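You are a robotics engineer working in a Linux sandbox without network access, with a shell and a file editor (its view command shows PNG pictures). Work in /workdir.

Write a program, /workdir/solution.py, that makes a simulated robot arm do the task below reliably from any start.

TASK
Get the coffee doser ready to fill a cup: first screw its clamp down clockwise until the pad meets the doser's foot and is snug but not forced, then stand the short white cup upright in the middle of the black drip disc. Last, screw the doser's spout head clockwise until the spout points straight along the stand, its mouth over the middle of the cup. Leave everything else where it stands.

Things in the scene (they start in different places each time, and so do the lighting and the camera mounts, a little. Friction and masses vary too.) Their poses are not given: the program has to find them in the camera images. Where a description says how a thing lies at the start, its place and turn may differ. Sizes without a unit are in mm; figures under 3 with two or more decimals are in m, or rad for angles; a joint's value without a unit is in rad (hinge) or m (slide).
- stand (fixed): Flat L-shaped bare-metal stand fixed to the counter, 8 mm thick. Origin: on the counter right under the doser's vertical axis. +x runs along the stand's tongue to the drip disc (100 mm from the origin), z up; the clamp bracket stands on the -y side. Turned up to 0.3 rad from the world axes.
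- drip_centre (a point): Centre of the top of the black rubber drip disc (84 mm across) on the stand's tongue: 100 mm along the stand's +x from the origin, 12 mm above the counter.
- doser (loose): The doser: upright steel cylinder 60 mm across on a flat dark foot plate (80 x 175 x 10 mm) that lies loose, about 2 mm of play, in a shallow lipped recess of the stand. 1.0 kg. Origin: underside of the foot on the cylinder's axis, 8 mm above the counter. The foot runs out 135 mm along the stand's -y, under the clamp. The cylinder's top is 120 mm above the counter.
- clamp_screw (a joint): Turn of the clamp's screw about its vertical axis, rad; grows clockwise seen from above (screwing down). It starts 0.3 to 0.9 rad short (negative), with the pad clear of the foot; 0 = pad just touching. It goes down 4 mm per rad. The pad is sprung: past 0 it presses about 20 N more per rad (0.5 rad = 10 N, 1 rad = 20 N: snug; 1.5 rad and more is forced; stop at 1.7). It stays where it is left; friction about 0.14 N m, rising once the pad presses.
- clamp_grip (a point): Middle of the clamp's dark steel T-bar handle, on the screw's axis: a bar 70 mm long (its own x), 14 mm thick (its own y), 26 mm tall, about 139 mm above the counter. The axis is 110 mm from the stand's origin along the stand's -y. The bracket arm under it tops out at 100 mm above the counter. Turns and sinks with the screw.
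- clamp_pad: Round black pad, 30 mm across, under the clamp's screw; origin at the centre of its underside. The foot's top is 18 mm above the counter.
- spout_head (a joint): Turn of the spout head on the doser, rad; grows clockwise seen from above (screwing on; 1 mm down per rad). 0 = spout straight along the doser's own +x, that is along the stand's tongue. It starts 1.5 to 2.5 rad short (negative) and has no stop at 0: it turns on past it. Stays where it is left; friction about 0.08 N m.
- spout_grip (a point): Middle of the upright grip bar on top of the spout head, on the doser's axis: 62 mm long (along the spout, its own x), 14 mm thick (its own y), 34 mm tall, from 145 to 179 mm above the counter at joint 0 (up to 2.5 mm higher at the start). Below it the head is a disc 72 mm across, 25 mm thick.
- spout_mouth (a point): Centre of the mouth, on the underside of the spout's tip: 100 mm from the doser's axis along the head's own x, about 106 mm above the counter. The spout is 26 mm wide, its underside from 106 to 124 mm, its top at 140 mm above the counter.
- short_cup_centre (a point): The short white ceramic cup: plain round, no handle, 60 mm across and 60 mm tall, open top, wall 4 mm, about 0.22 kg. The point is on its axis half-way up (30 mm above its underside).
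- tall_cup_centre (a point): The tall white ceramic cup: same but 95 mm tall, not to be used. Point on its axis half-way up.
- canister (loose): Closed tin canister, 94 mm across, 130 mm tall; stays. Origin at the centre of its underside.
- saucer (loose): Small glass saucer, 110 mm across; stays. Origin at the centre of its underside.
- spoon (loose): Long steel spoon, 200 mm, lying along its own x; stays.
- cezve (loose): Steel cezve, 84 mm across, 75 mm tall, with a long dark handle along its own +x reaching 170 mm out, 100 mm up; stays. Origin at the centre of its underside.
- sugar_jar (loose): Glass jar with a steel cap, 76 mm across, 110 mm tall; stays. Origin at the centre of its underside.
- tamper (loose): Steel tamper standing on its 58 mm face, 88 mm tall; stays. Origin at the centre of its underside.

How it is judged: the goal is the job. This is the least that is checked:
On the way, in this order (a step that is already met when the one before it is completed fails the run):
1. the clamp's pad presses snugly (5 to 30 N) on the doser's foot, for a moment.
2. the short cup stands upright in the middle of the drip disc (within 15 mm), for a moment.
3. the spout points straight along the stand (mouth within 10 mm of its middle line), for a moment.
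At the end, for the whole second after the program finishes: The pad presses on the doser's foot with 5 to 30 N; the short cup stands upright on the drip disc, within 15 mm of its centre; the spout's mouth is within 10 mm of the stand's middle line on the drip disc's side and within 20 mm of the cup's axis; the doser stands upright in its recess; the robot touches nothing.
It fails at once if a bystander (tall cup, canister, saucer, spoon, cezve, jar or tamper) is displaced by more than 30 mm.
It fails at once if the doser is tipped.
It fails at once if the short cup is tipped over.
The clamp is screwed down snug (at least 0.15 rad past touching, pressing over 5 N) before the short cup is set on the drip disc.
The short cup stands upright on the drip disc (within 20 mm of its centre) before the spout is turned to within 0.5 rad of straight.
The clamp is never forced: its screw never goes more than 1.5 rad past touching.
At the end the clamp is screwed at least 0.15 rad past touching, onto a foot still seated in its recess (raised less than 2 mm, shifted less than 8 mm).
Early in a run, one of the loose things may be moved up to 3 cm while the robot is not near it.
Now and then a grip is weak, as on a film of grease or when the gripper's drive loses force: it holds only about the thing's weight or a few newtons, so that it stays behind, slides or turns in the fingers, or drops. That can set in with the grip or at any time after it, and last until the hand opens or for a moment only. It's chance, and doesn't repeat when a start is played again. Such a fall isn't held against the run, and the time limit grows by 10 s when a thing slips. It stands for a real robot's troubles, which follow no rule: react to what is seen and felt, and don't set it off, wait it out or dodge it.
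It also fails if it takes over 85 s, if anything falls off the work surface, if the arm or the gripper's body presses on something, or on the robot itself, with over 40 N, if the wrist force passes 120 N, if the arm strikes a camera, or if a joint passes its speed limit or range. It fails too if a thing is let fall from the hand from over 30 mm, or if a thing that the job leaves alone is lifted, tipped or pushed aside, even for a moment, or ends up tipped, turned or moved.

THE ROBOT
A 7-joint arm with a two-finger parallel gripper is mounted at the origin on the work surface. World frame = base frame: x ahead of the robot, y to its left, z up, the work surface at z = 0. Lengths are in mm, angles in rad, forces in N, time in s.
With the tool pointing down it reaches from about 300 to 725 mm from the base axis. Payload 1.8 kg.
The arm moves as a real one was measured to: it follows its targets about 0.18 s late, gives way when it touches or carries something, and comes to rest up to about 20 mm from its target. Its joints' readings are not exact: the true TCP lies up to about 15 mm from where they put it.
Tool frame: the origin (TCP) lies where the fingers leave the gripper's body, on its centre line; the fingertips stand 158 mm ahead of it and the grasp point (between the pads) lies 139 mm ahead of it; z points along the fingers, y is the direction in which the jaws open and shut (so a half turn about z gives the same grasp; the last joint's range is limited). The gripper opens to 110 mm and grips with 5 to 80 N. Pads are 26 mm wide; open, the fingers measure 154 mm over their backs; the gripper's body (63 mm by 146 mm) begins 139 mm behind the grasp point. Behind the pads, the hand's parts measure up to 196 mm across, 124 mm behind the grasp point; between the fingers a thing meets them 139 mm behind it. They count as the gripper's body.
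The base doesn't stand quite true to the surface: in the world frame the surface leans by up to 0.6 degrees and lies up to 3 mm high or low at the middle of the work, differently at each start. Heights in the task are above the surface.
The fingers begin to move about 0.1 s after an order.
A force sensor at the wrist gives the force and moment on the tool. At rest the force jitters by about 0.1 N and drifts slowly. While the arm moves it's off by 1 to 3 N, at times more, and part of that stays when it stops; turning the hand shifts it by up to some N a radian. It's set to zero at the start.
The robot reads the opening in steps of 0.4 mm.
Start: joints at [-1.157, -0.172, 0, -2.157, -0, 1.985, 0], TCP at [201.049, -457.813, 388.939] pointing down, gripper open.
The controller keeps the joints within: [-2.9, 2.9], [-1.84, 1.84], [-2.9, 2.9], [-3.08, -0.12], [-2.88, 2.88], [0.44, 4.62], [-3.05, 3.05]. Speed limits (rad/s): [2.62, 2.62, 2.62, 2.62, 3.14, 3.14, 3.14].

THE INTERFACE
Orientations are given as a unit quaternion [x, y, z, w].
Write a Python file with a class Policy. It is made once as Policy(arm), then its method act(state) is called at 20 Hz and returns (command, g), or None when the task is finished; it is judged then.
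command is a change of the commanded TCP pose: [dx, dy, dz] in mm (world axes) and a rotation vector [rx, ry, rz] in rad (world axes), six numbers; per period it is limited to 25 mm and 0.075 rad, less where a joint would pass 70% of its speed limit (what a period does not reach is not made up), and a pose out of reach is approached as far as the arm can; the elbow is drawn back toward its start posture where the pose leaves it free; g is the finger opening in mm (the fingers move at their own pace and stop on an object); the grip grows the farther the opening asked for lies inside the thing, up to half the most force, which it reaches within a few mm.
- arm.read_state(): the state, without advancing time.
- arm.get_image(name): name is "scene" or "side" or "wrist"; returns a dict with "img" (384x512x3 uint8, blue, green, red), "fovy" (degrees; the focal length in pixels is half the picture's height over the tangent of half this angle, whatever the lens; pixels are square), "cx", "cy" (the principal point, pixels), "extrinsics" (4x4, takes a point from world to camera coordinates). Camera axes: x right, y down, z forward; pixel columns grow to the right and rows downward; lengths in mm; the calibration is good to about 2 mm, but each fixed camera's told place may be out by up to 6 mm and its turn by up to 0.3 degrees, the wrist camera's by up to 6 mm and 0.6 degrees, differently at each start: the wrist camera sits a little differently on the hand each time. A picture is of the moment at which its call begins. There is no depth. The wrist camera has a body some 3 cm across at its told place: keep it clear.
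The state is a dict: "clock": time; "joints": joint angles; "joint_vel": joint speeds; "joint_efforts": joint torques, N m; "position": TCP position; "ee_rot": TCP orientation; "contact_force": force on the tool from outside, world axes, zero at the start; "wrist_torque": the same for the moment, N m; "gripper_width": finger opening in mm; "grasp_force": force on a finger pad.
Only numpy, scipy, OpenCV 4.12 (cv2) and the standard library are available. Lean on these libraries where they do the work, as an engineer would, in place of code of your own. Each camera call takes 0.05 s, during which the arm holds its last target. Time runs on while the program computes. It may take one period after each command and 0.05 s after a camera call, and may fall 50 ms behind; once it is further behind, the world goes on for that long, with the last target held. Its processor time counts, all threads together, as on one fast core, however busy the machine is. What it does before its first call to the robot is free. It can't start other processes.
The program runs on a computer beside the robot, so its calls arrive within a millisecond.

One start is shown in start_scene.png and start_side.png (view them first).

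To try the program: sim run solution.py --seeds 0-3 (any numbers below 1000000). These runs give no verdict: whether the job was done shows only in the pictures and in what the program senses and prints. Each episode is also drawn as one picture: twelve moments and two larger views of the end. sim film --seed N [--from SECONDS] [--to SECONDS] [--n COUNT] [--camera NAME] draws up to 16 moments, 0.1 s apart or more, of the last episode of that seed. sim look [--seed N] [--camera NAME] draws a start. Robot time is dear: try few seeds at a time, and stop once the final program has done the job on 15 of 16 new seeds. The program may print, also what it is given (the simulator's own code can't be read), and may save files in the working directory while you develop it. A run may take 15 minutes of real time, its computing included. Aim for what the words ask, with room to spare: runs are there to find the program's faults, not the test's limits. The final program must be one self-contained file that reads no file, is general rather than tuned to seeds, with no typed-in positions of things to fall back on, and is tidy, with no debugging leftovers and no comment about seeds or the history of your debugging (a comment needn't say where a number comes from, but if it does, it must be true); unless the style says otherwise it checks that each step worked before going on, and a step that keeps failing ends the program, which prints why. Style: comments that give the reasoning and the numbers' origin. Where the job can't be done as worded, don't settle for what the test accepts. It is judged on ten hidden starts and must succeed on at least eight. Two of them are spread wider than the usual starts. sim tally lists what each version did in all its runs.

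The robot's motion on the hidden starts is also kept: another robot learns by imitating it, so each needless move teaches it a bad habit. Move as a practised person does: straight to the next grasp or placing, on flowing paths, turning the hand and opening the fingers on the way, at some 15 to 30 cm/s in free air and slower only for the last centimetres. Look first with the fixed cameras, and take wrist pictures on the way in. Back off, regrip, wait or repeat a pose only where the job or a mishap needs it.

View /workdir/start_scene.png

View /workdir/start_side.png

```bash
cd /workdir; ls -la; sim --help; sim run --help; sim look --help; nproc; python3 -V
```

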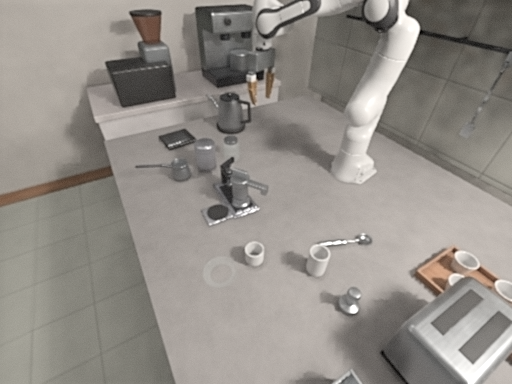

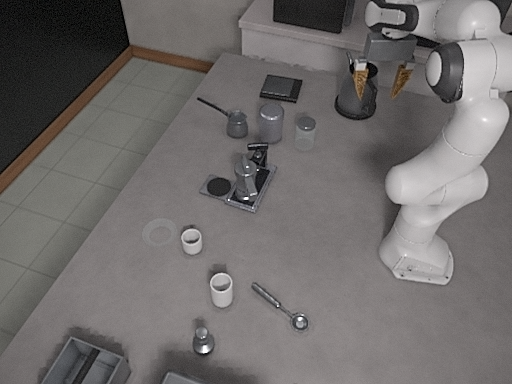

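```text
total 540
drwxr-xr-x  3 agent agent   4096 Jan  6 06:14 .
drwxr-xr-x 23 root  root    4096 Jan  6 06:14 ..
drwxr-xr-x  2 agent agent   4096 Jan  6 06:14 pics
-rw-r--r--  1 agent agent 261820 Jan  1  1970 start_scene.png
-rw-r--r--  1 agent agent 276004 Jan  1  1970 start_side.png
usage: sim [-h] {run,look,film,tally} ...

positional arguments:
  {run,look,film,tally}

options:
  -h, --help            show this help message and exit
usage: sim run [-h] [--seeds SEEDS] [--film] program

positional arguments:
  program

options:
  -h, --help     show this help message and exit
  --seeds SEEDS
  --film
usage: sim look [-h] [--seed SEED] [--camera CAMERA]

options:
  -h, --help       show this help message and exit
  --seed SEED
  --camera CAMERA
4
Python 3.13.15
```

```bash
cd /workdir; sim film --help; sim look --seed 1; sim look --seed 1 --camera wrist; ls pics; mkdir -p d; cat > grab.py <<'E'
import numpy as np, cv2, pickle, time, os
class Policy:
    def __init__(s, arm): s.arm=arm
    def act(s, st):
        d={n:s.arm.get_image(n) for n in ("scene","side","wrist")}
        d['st']=st
        k=len([f for f in os.listdir('d') if f.startswith('g')])
        pickle.dump(d,open('d/g%03d.pkl'%k,'wb'))
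        print(k,st)
        for n in ("scene","side","wrist"):
            print(n,{a:b for a,b in d[n].items() if a!='img'})
        return None
E
sim run grab.py --seeds 0-1; ls d pics
```

```text
usage: sim film [-h] [--seed SEED] [--from START] [--to STOP] [--n N]
                [--camera CAMERA]

options:
  -h, --help       show this help message and exit
  --seed SEED
  --from START
  --to STOP
  --n N
  --camera CAMERA
picture: /workdir/pics/look_1.png
picture: /workdir/pics/look_2.png
look_1.png
look_2.png
seed 0: ran (1.45 s)
  peaks (forces smoothed over 0.04 s; joint_speed as a share of its limit): {'wrist_N': 0.06, 'joint_speed': 0.0}
  printed:
    1 {'clock': 0.0, 'joints': array([-1.15700266e+00, -1.61351272e-01,  6.44764477e-06, -2.15628138e+00,
            1.43521595e-06,  1.98545093e+00,  5.02310552e-06]), 'joint_vel': array([-2.02483486e-03,  6.32407747e-05, -1.76492465e-03,  6.01199867e-04,
            9.96039813e-04,  2.90102689e-03, -3.82344108e-04]), 'joint_efforts': array([ -0.06951757, -28.68789696,  -0.2424051 ,  26.0087254 ,
             0.74772026,   2.85934473,  -0.03221794]), 'position': array([ 201.35958077, -458.51370423,  383.98575681]), 'ee_rot': array([ 0.83727382, -0.54676329, -0.0039683 , -0.00259155]), 'contact_force': array([0., 0., 0.]), 'wrist_torque': array([-0.00440378, -0.00284853, -0.00662398]), 'grasp_force': 0.0, 'gripper_width': 110.376}
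    scene {'fovy': 71.52932925350795, 'cx': 258.0018318866584, 'cy': 191.18221638421875, 'extrinsics': array([[-8.62369540e-01,  5.06155014e-01,  1.12195388e-02,
             4.20120317e+02],
           [ 3.36639580e-01,  5.89825321e-01, -7.34016269e-01,
            -9.55295353e+01],
           [-3.78143583e-01, -6.29216332e-01, -6.79039203e-01,
             1.26169677e+03],
           [ 0.00000000e+00,  0.00000000e+00,  0.00000000e+00,
             1.00000000e+00]])}
    side {'fovy': 46.09532608887641, 'cx': 250.7890357052956, 'cy': 185.03660747345592, 'extrinsics': array([[-9.30907102e-01, -3.65069803e-01,  1.16621874e-02,
             4.75378370e+02],
           [-2.84412690e-01,  7.04463400e-01, -6.50262055e-01,
             2.19578455e+02],
           [ 2.29175456e-01, -6.08650439e-01, -7.59620467e-01,
             1.38003599e+03],
           [ 0.00000000e+00,  0.00000000e+00,  0.00000000e+00,
             1.00000000e+00]])}
    wrist {'fovy': 62.300748121118446, 'cx': 255.03108576879262, 'cy': 186.53527895357237, 'extrinsics': array([[-9.15572123e-01, -4.02153811e-01, -2.75286768e-06,
            -3.32185152e+00],
           [-3.90749232e-01,  8.89606024e-01,  2.36465982e-01,
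             4.56377300e+02],
           [-9.50932470e-02,  2.16502737e-01, -9.71639768e-01,
             5.70805801e+02],
           [ 0.00000000e+00,  0.00000000e+00,  0.00000000e+00,
             1.00000000e+00]])}
seed 1: ran (1.45 s)
  peaks (forces smoothed over 0.04 s; joint_speed as a share of its limit): {'wrist_N': 0.06, 'joint_speed': 0.0}
  printed:
    0 {'clock': 0.0, 'joints': array([-1.15699949e+00, -1.61356088e-01,  5.12732868e-07, -2.15628485e+00,
            3.54122256e-06,  1.98545662e+00, -1.40136180e-06]), 'joint_vel': array([-0.00175072, -0.00034201,  0.00201721,  0.00106435,  0.00131825,
            0.00149561,  0.0014017 ]), 'joint_efforts': array([  0.20511619, -28.73711747,   0.08021633,  26.01305582,
             0.77891973,   2.85812391,  -0.03266976]), 'position': array([ 201.35852683, -458.51404548,  383.98702512]), 'ee_rot': array([ 0.83727462, -0.54676209, -0.00396456, -0.00259085]), 'contact_force': array([0., 0., 0.]), 'wrist_torque': array([ 0.00653661, -0.01495546,  0.00442472]), 'grasp_force': 0.0, 'gripper_width': 110.376}
    scene {'fovy': 71.52932925350795, 'cx': 258.0018318866584, 'cy': 191.18221638421875, 'extrinsics': array([[-8.49439535e-01,  5.27541458e-01,  1.23485375e-02,
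             4.11144788e+02],
           [ 3.44050664e-01,  5.71425302e-01, -7.45051854e-01,
            -1.10898768e+02],
           [-4.00102008e-01, -6.28627978e-01, -6.66892231e-01,
             1.23194676e+03],
           [ 0.00000000e+00,  0.00000000e+00,  0.00000000e+00,
             1.00000000e+00]])}
    side {'fovy': 46.09532608887641, 'cx': 250.7890357052956, 'cy': 185.03660747345592, 'extrinsics': array([[-9.43326706e-01, -3.31817414e-01, -5.65066872e-03,
             4.85619710e+02],
           [-2.48919893e-01,  7.18712520e-01, -6.49223536e-01,
             1.92007559e+02],
           [ 2.19484882e-01, -6.11023336e-01, -7.60576669e-01,
             1.40297476e+03],
           [ 0.00000000e+00,  0.00000000e+00,  0.00000000e+00,
             1.00000000e+00]])}
    wrist {'fovy': 62.300748121118446, 'cx': 255.03108576879262, 'cy': 186.53527895357237, 'extrinsics': array([[-9.15572936e-01, -4.02151960e-01, -4.53003025e-06,
            -3.32011095e+00],
           [-3.90748274e-01,  8.89607683e-01,  2.36461323e-01,
             4.56379131e+02],
           [-9.50893547e-02,  2.16499358e-01, -9.71640902e-01,
             5.70801999e+02],
           [ 0.00000000e+00,  0.00000000e+00,  0.00000000e+00,
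             1.00000000e+00]])}
2 run
d:
g000.pkl
g001.pkl

pics:
look_1.png
look_2.png
```

View /workdir/pics/look_1.png

View /workdir/pics/look_2.png

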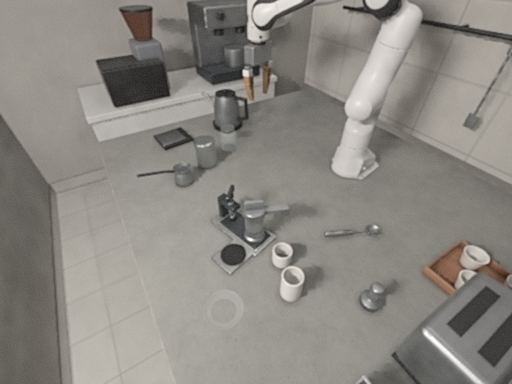

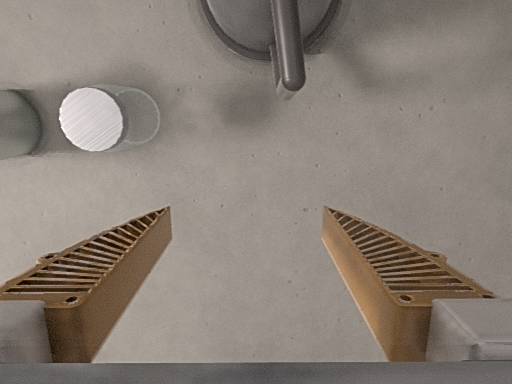

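```bash
cd /workdir; rm d/*; cat > grab.py <<'E'
import numpy as np, cv2, pickle, time, os
class Policy:
    def __init__(s, arm): s.arm=arm
    def act(s, st):
        d={n:s.arm.get_image(n) for n in ("scene","side","wrist")}
        d['st']=st
        k="%d"%(abs(d['scene']['extrinsics'][0,3])*1e4)
        pickle.dump(d,open('d/t%s.pkl'%k,'wb'))
        print("KEY",k)
        return None
E
cat > ren.py <<'E'
import sys,re,os,glob
seed=None
for l in sys.stdin:
    print(l,end='')
    m=re.match(r'seed (\d+)',l)
    if m: seed=int(m.group(1))
    m=re.search(r'KEY (\d+)',l)
    if m and os.path.exists('d/t%s.pkl'%m.group(1)): os.rename('d/t%s.pkl'%m.group(1),'d/%s%d.pkl'%(sys.argv[1],seed))
E
sim run grab.py --seeds 0-23 | python3 ren.py g | tail -3; ls d
cat > m.py <<'E'
import pickle,cv2,numpy as np
for n in ('scene','side'):
  for b in range(2):
    ims=[pickle.load(open(f'd/g{i}.pkl','rb'))[n]['img'] for i in range(b*12,b*12+12)]
    cv2.imwrite(f'pics/m_{n}{b}.png',np.vstack([np.hstack(ims[r*4:r*4+4]) for r in range(3)]))
E
python3 m.py
```

View /workdir/pics/m_side0.png

View /workdir/pics/m_scene0.png

View /workdir/pics/m_side1.png

```text
  printed:
    KEY 4113661
24 run
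g0.pkl
g1.pkl
g10.pkl
g11.pkl
g12.pkl
g13.pkl
g14.pkl
g15.pkl
g16.pkl
g17.pkl
g18.pkl
g19.pkl
g2.pkl
g20.pkl
g21.pkl
g22.pkl
g23.pkl
g3.pkl
g4.pkl
g5.pkl
g6.pkl
g7.pkl
g8.pkl
g9.pkl
```

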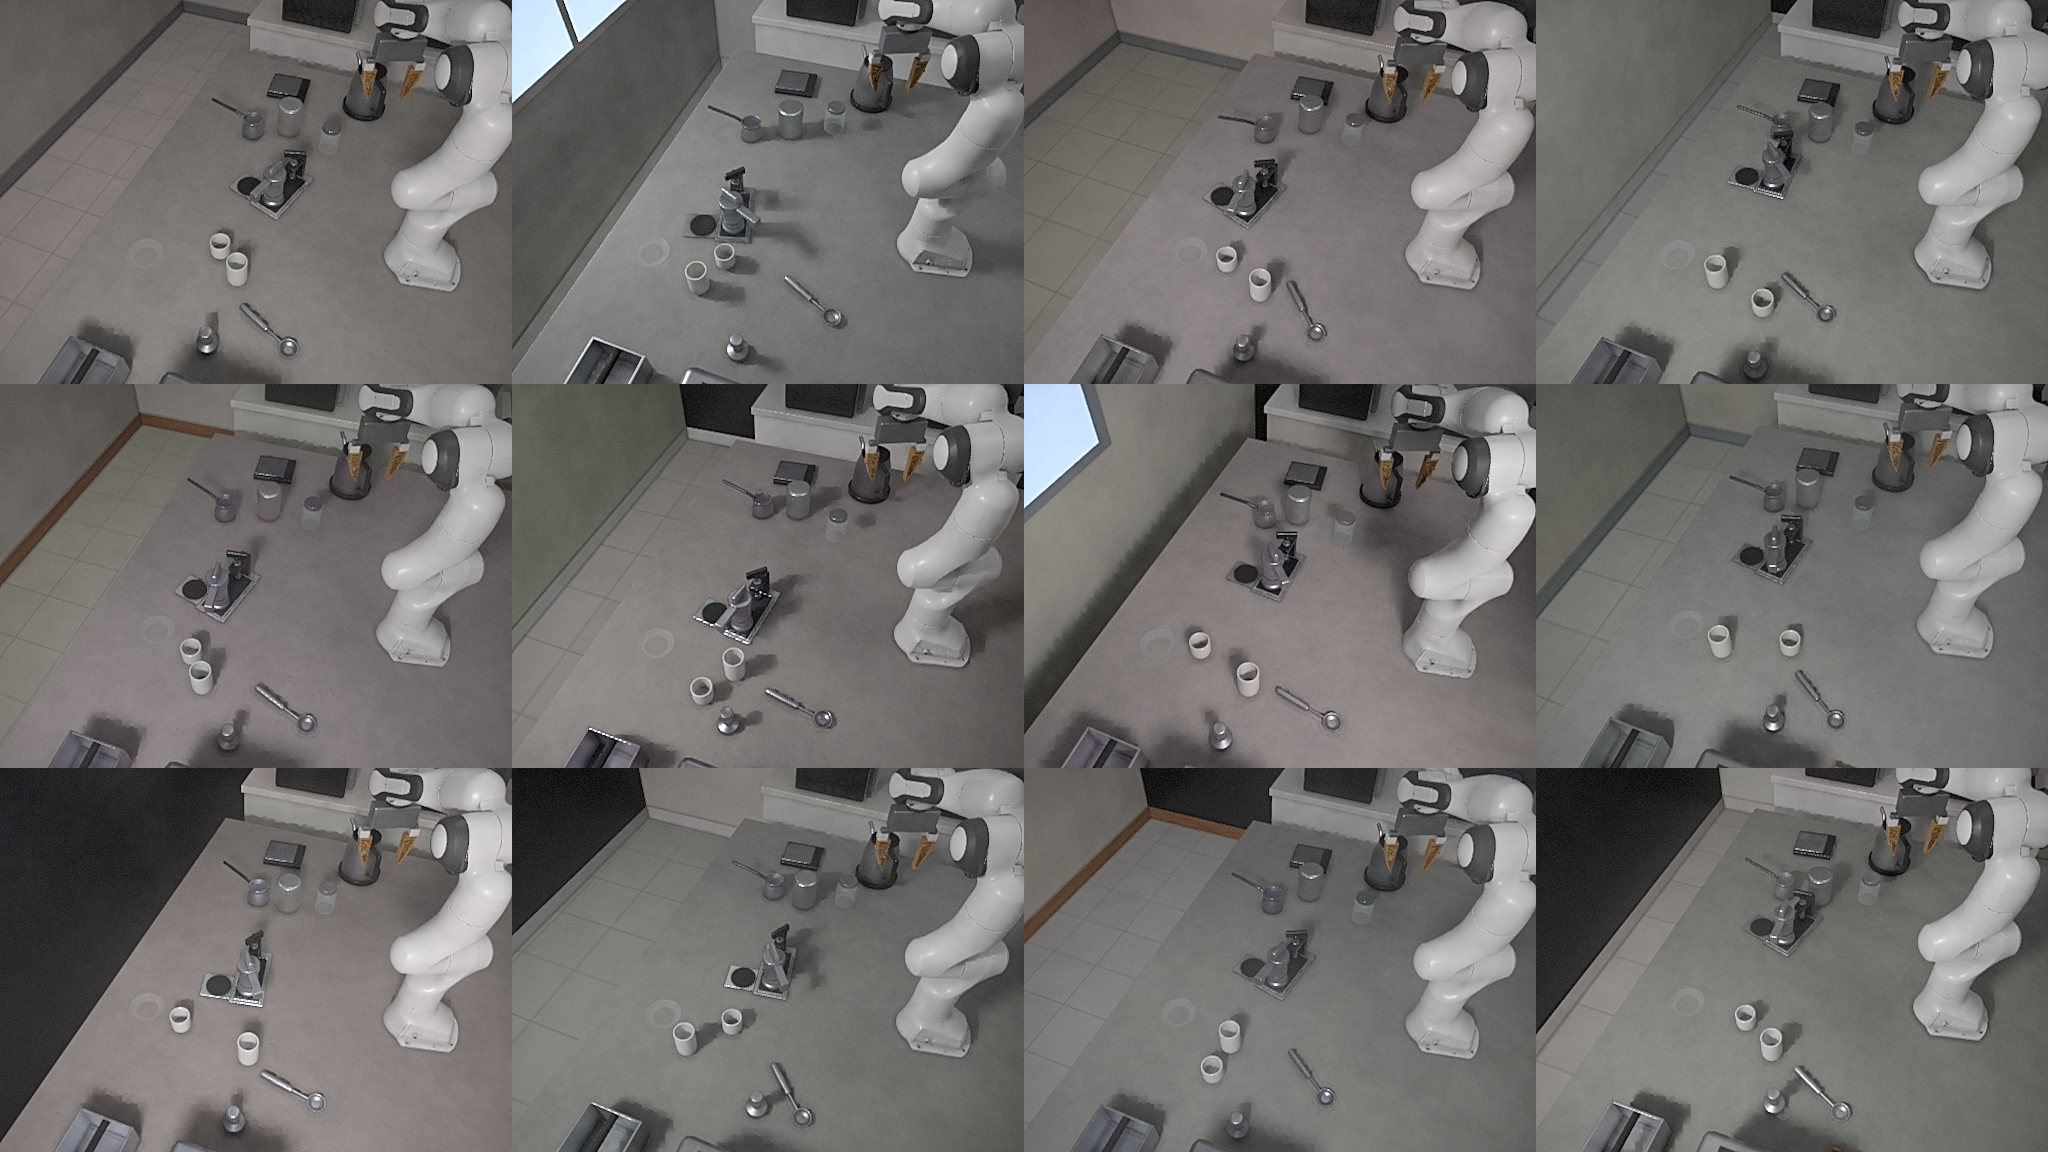

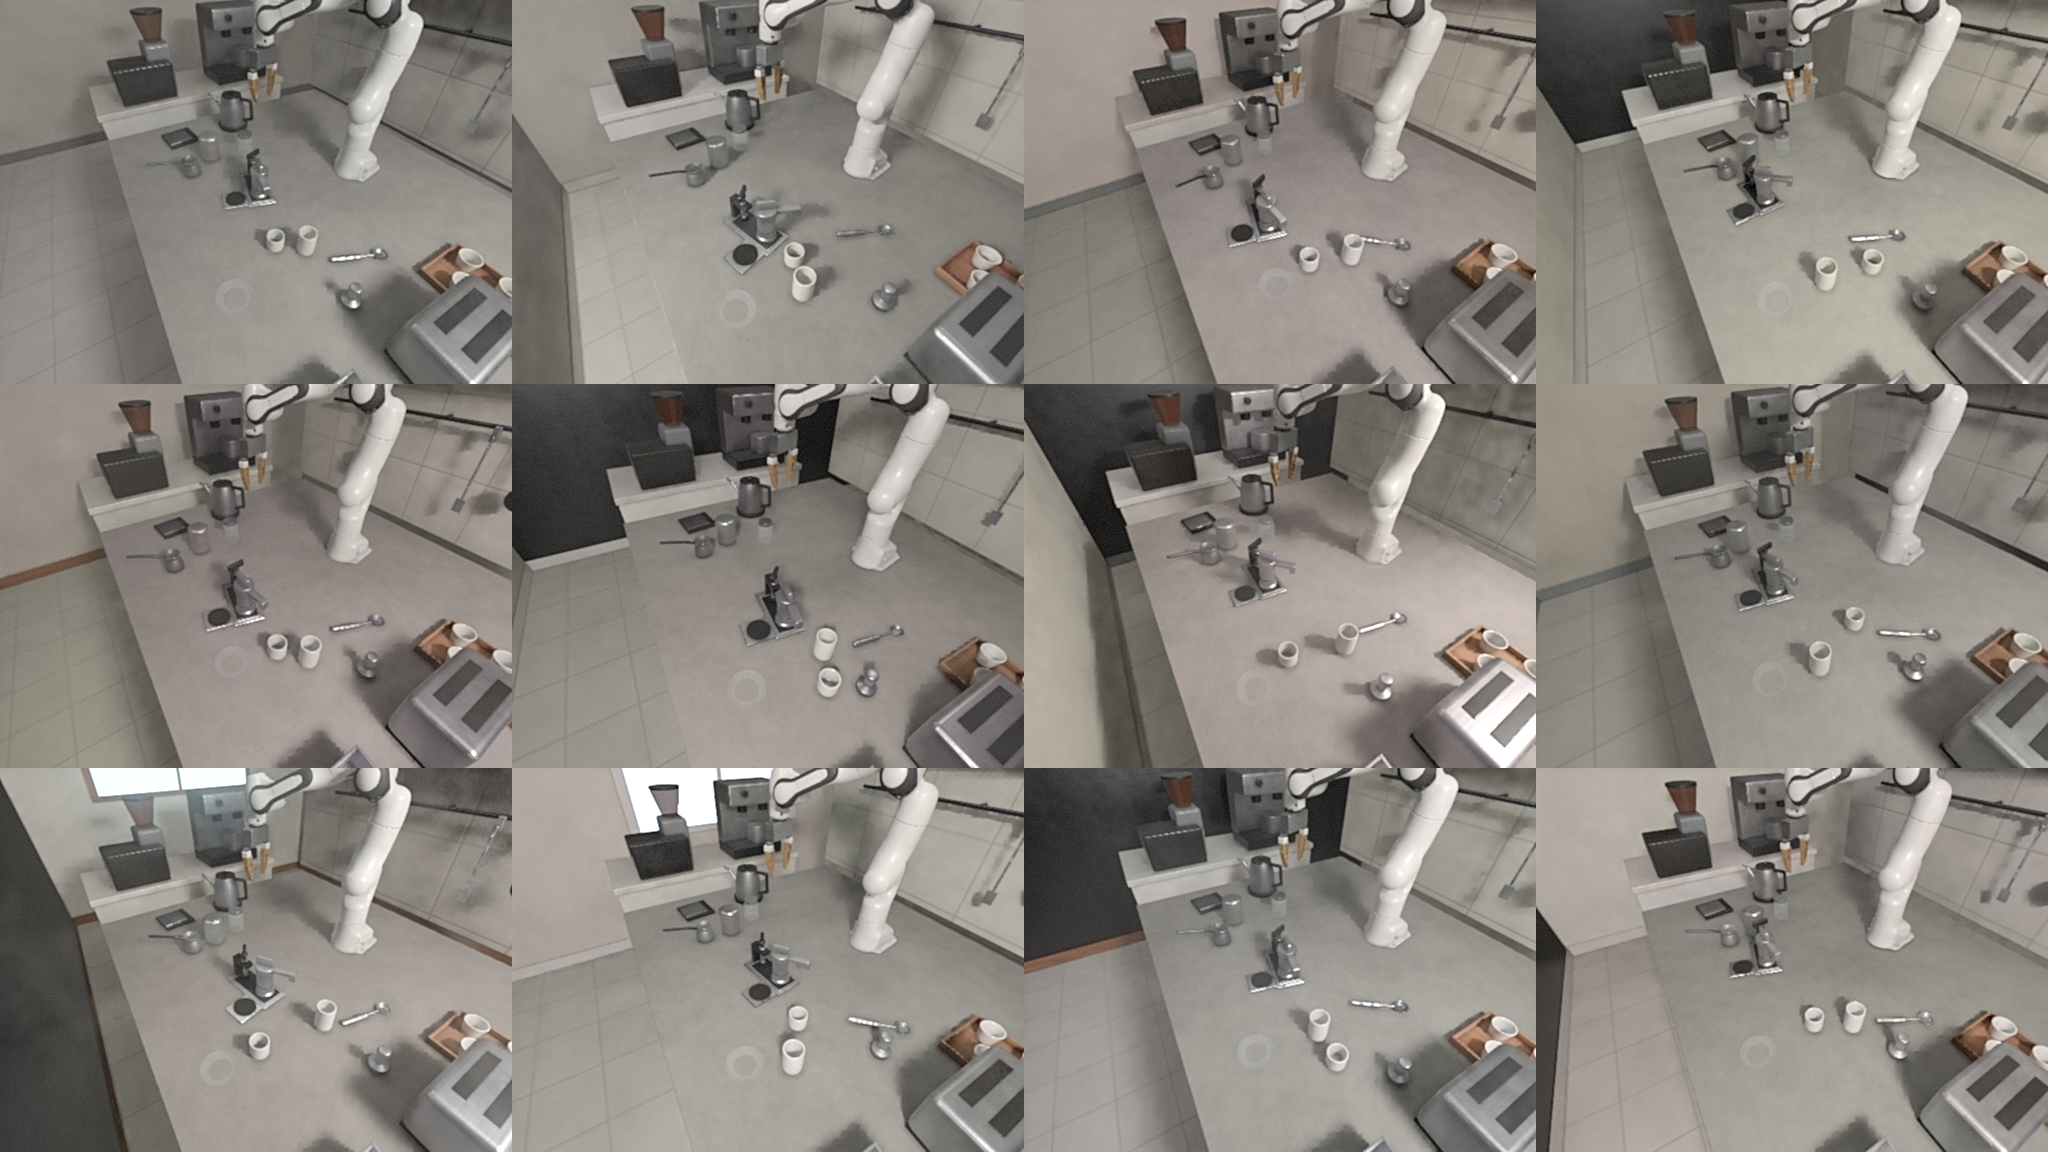

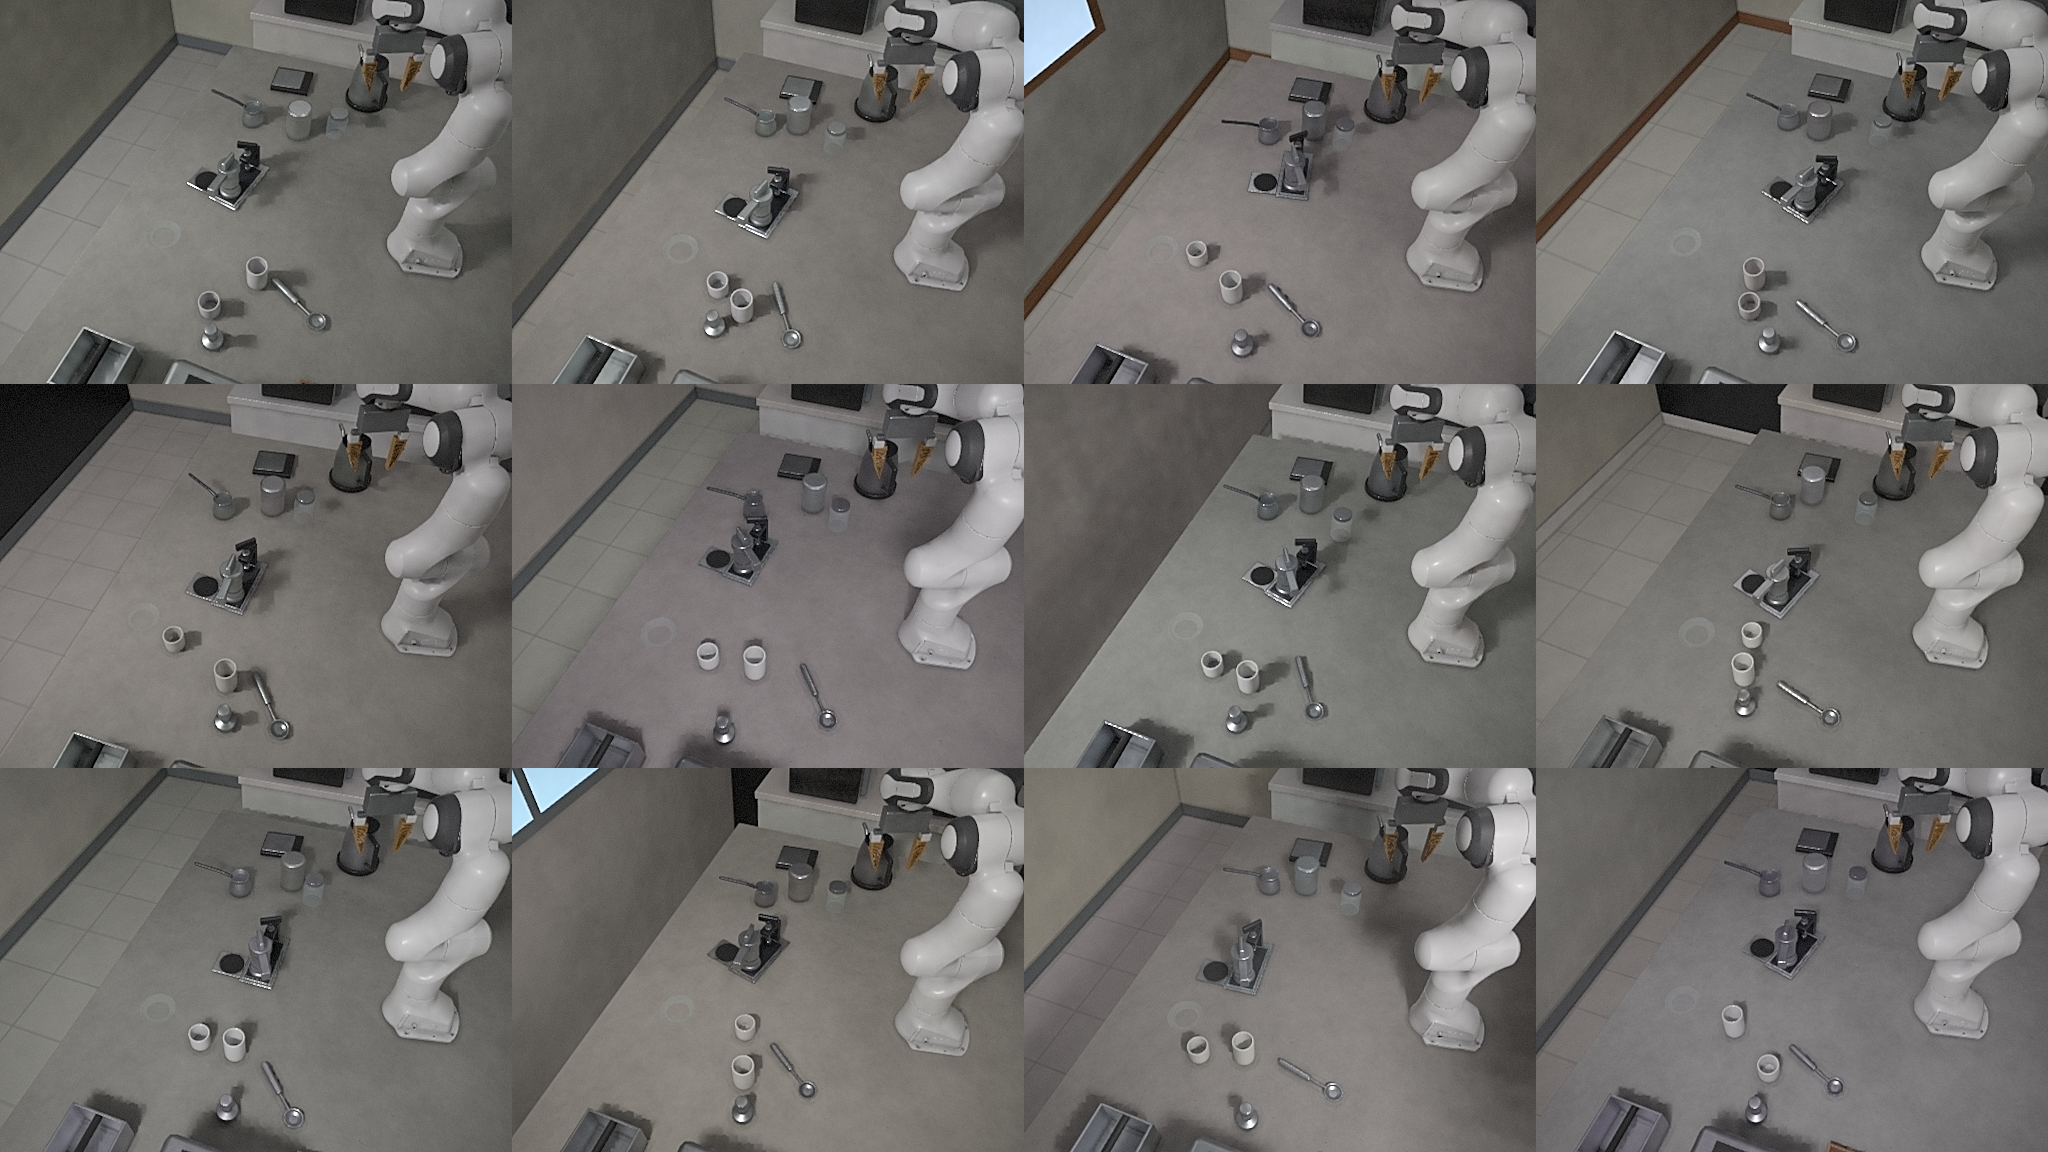

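```bash
cd /workdir; cat > u.py <<'E'
import pickle,cv2,numpy as np
def load(n): return pickle.load(open(f'd/{n}.pkl','rb'))
def K(c):
    f=192/np.tan(np.radians(c['fovy']/2)); return np.array([[f,0,c['cx']],[0,f,c['cy']],[0,0,1]])
def proj(c,P):
    q=(np.asarray(P,float)@c['extrinsics'][:3,:3].T+c['extrinsics'][:3,3])@K(c).T
    return q[...,:2]/q[...,2:]
def rect(c,z,x0=250,x1=850,y0=-350,y1=450,s=1):
    X,Y=np.meshgrid(np.arange(x0,x1,s),np.arange(y1,y0,-s))
    uv=proj(c,np.dstack([X,Y,X*0+z])).astype('f4')
    return cv2.remap(c['img'],uv[...,0],uv[...,1],cv2.INTER_CUBIC)
E
python3 -c "
from u import *
o=[]
for i in (0,1,3):
    d=load(f'g{i}')
    o.append(np.vstack([rect(d[n],12) for n in ('scene','side')]))
cv2.imwrite('pics/a.png',np.hstack(o))
for n in ('scene','side'): print(np.linalg.inv(d[n]['extrinsics'])[:3,3])
from scipy.spatial.transform import Rotation as R
T=np.eye(4);T[:3,:3]=R.from_quat(d['st']['ee_rot']).as_matrix();T[:3,3]=d['st']['position']
print(np.round(np.linalg.inv(d['wrist']['extrinsics']@T),4))
print(np.round(T,3))
"
```

View /workdir/pics/a.png

```text
[882.36849614 630.43871811 766.06023566]
[ 156.36748465  885.87141373 1175.54161483]
[[ 1.00000e-04 -9.73800e-01 -2.27200e-01  7.70345e+01]
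 [ 1.00000e+00  1.00000e-04  0.00000e+00  3.27940e+00]
 [-0.00000e+00 -2.27200e-01  9.73800e-01 -6.34454e+01]
 [ 0.00000e+00  0.00000e+00  0.00000e+00  1.00000e+00]]
[[ 4.02000e-01 -9.16000e-01 -4.00000e-03  2.01373e+02]
 [-9.16000e-01 -4.02000e-01  9.00000e-03 -4.58507e+02]
 [-9.00000e-03  0.00000e+00 -1.00000e+00  3.83995e+02]
 [ 0.00000e+00  0.00000e+00  0.00000e+00  1.00000e+00]]
```

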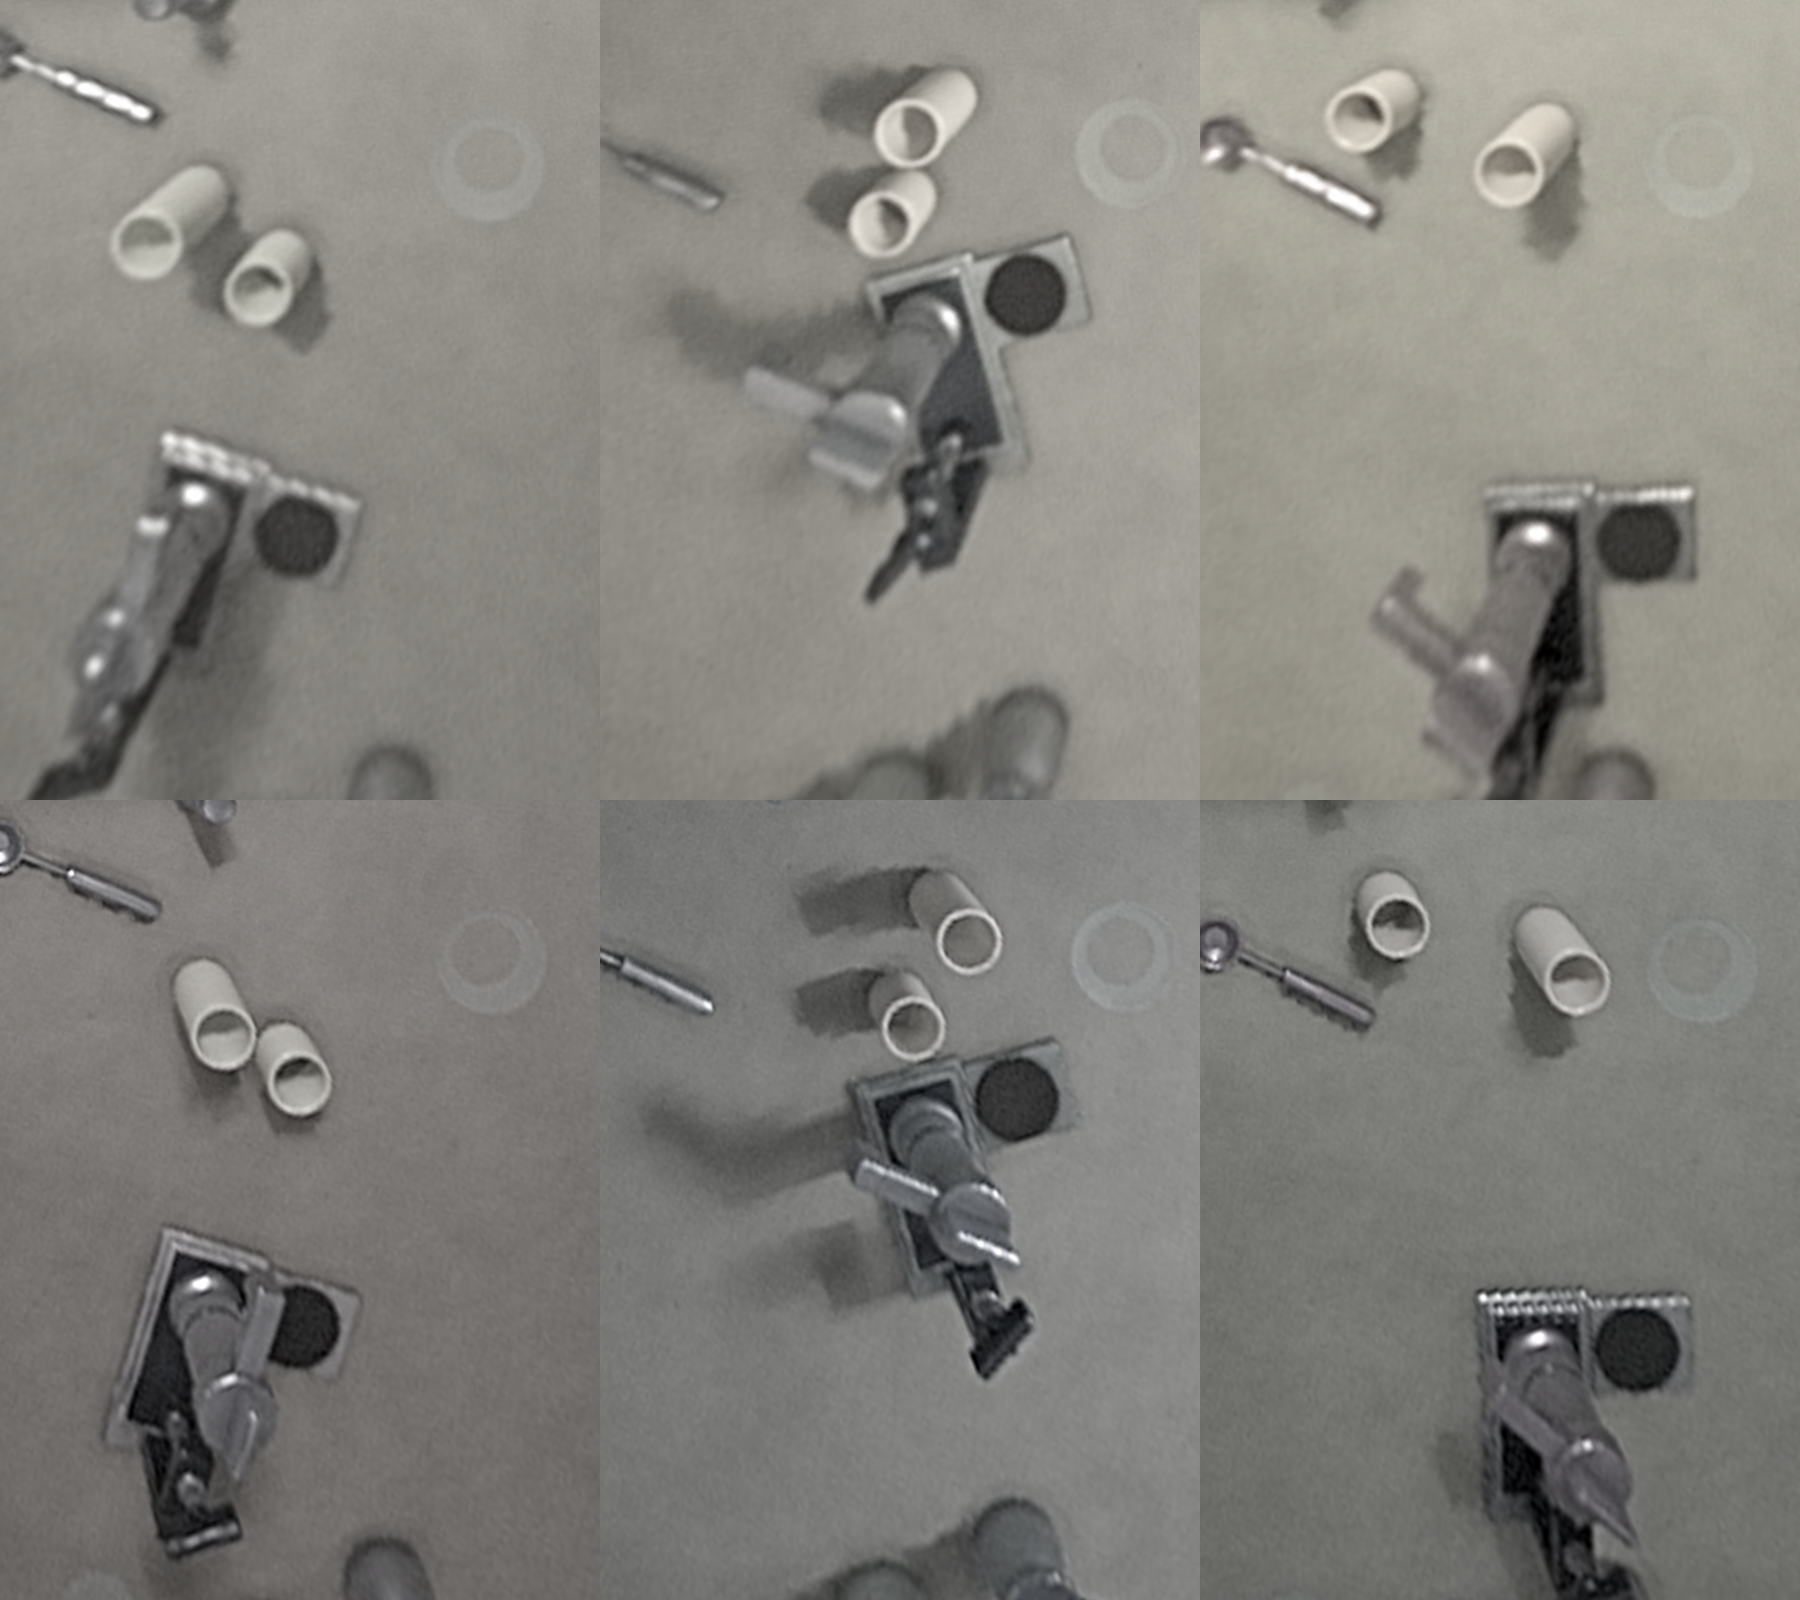

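```bash
cd /workdir; cat > coarse.py <<'E'
import numpy as np, cv2
from scipy import ndimage
CELL=3.0
GX=np.arange(200,860,CELL); GY=np.arange(-400,560,CELL)
class View:
    def __init__(s,shot):
        s.img=shot['img']
        s.log=np.log(cv2.cvtColor(s.img,cv2.COLOR_BGR2GRAY).astype('f4')+8)
        f=192/np.tan(np.radians(shot['fovy']/2)); s.f=f
        s.K=np.array([[f,0,shot['cx']],[0,f,shot['cy']],[0,0,1]])
        s.E=np.array(shot['extrinsics']); s.P=s.K@s.E[:3]
    def project(s,p):
        q=p@s.P[:,:3].T+s.P[:,3]; return q[...,:2]/q[...,2:]
    def sample(s,p):
        uv=s.project(p); return ndimage.map_coordinates(s.log,[uv[...,1],uv[...,0]],order=1,mode='nearest')
    def plan(s,z,off=(0,0)):
        H=s.P@np.array([[CELL,0,GX[0]+off[0]],[0,CELL,GY[0]+off[1]],[0,0,z],[0,0,1]])
        return cv2.warpPerspective(s.log,H,(len(GX),len(GY)),flags=cv2.INTER_LINEAR|cv2.WARP_INVERSE_MAP,borderMode=cv2.BORDER_REPLICATE)
def ring(r0,r1):
    n=int(r1/CELL)+1; a=np.arange(-n,n+1)*CELL; r=np.hypot(*np.meshgrid(a,a))
    k=np.clip((r-r0)/CELL+.5,0,1)*np.clip((r1-r)/CELL+.5,0,1); return (k/k.sum()).astype('f4')
def mean(im,r0,r1): return cv2.filter2D(im,-1,ring(r0,r1))
def peak(m):
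    j,i=np.unravel_index(m.argmax(),m.shape); return np.array([GX[i],GY[j]]),m[j,i]
def find_disc(views):
    sc=[]
    for v in views:
        p=v.plan(12); m=mean(p,-9,38); sd=np.sqrt(np.maximum(mean(p*p,-9,38)-m*m,0))
        sc.append(mean(p,44,50)-m-0.5*sd)
    k=cv2.getStructuringElement(cv2.MORPH_ELLIPSE,(11,11))
    tot=sc[0]+cv2.dilate(sc[1],k)
    c,val=peak(tot)
    near=np.hypot(*np.meshgrid(GX-c[0],GY-c[1]))<20
    far=np.hypot(*np.meshgrid(GX-c[0],GY-c[1]))>50
    return [peak(np.where(near,s,-9))[0] for s in sc],val,tot[far].max()
def find_cups(views,offs):
    out=[]
    for h in (60,95):
        sc=[]
        for v,o in zip(views,offs):
            p=v.plan(h,o)
            rim=mean(p,26,30)
            sc.append(2*rim-mean(p,19,23)-mean(p,33,37))
        k=np.ones((3,3),'u1')
        tot=np.minimum(cv2.dilate(sc[0],k),cv2.dilate(sc[1],k))+0.3*(sc[0]+sc[1])
        c,val=peak(tot)
        far=np.hypot(*np.meshgrid(GX-c[0],GY-c[1]))>20
        out.append((c,val,peak(np.where(far,tot,-9))))
    return out
if __name__=='__main__':
    from u import load
    import time
    for i in range(24):
        d=load(f'g{i}'); t=time.time(); vs=[View(d[n]) for n in('scene','side')]
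        cs,val,sec=find_disc(vs); c=np.mean(cs,0)
        cu=find_cups(vs,[x-c for x in cs])
        print(i,cs[0],cs[1]-cs[0],'%.2f %.2f'%(val,sec),*['%s %.2f (%s %.2f)'%(a,b,c_[0],c_[1]) for a,b,c_ in cu],'%.3f'%(time.time()-t))
E
python3 coarse.py
```

```text
0 [545. -85.] [6. 6.] 1.28 0.34 [533. 194.] 0.85 ([476. -28.] 0.28) [449. 257.] 0.63 ([ 431. -112.] 0.29) 0.180
1 [674. 155.] [-9. -6.] 1.41 0.35 [554. 251.] 0.93 ([641.  62.] 0.34) [593. 350.] 1.00 ([620. -34.] 0.34) 0.143
2 [704.  29.] [12. -3.] 1.68 0.51 [578. 263.] 0.82 ([626.  80.] 0.35) [446. 317.] 0.66 ([578. -97.] 0.29) 0.117
3 [689. -91.] [-3. -9.] 1.47 0.45 [437. 350.] 0.77 ([ 599. -238.] 0.41) [593. 317.] 0.69 ([ 584. -202.] 0.37) 0.134
4 [668.  44.] [0. 6.] 1.33 0.42 [578. 278.] 1.01 ([584.  98.] 0.31) [512. 353.] 0.76 ([599. 125.] 0.28) 0.113
5 [632. 125.] [3. 3.] 1.48 0.34 [545. 398.] 1.05 ([527.  17.] 0.46) [488. 302.] 0.69 ([521.  59.] 0.39) 0.140
6 [629. -58.] [-6.  0.] 1.20 0.30 [632. 269.] 0.81 ([ 551. -118.] 0.31) [452. 326.] 0.68 ([ 515. -193.] 0.35) 0.133
7 [659. -73.] [6. 0.] 1.29 0.33 [410. 224.] 0.75 ([389. 458.] 0.27) [602. 296.] 0.80 ([ 542. -196.] 0.26) 0.143
8 [608.  77.] [-9. -6.] 1.44 0.45 [656. 251.] 0.94 ([509. -70.] 0.32) [425. 284.] 0.71 ([521. -37.] 0.32) 0.129
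9 [578.  47.] [-3.  9.] 1.54 0.28 [536. 236.] 0.73 ([479. -91.] 0.32) [629. 350.] 0.88 ([491. -55.] 0.29) 0.108
10 [602.  -4.] [0. 6.] 0.88 0.22 [554. 398.] 0.87 ([ 443. -103.] 0.21) [548. 296.] 0.66 ([ 479. -112.] 0.20) 0.105
11 [ 641. -142.] [6. 0.] 1.14 0.38 [545. 242.] 0.84 ([560. -82.] 0.26) [437. 308.] 0.73 ([536. 260.] 0.24) 0.105
12 [707. -19.] [9. 3.] 1.71 0.30 [500. 416.] 0.31 ([665. -10.] 0.26) [407. 287.] 0.32 ([482. 431.] 0.28) 0.103
13 [599.  35.] [0. 0.] 1.68 0.46 [521. 329.] 0.78 ([524. -25.] 0.43) [428. 371.] 0.88 ([509. -43.] 0.26) 0.100
14 [ 590. -100.] [ 3. -9.] 1.38 0.36 [668. 257.] 0.57 ([509. -94.] 0.27) [518. 332.] 0.61 ([ 530. -259.] 0.25) 0.099
15 [569. -40.] [ 0. -6.] 1.39 0.34 [479. 392.] 0.45 ([ 476. -136.] 0.32) [455. -70.] 0.45 ([506. 305.] 0.42) 0.101
16 [644.  44.] [  3. -15.] 1.56 0.45 [656. 266.] 0.76 ([575. -16.] 0.41) [464. 341.] 0.61 ([560. -43.] 0.42) 0.096
17 [716. -67.] [-6. -6.] 1.49 0.32 [572. 302.] 0.87 ([ 647. -130.] 0.35) [434. 284.] 0.71 ([ 605. -103.] 0.32) 0.135
18 [584. -34.] [-3.  3.] 1.52 0.49 [587. 344.] 0.94 ([479. 341.] 0.29) [470. 356.] 0.85 ([509.  83.] 0.28) 0.123
19 [605.  29.] [12. -6.] 1.66 0.62 [524. 227.] 0.72 ([530. -19.] 0.41) [497. 347.] 0.80 ([488.  -1.] 0.39) 0.098
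20 [569.  -1.] [9. 3.] 1.69 0.57 [554. 302.] 0.90 ([488. -79.] 0.30) [446. 302.] 0.73 ([ 467. -100.] 0.30) 0.108
21 [671. -64.] [-6.  6.] 1.34 0.41 [488. 215.] 0.65 ([584. -16.] 0.28) [434. 362.] 0.77 ([551. -82.] 0.28) 0.116
22 [698.  74.] [ 0. -3.] 1.14 0.25 [611. 365.] 0.92 ([626. -46.] 0.24) [488. 323.] 0.78 ([611. -79.] 0.23) 0.110
23 [599. -34.] [ 0. -3.] 1.56 0.52 [410. 380.] 0.78 ([515.  11.] 0.31) [557. 287.] 0.74 ([569.   8.] 0.25) 0.100
```

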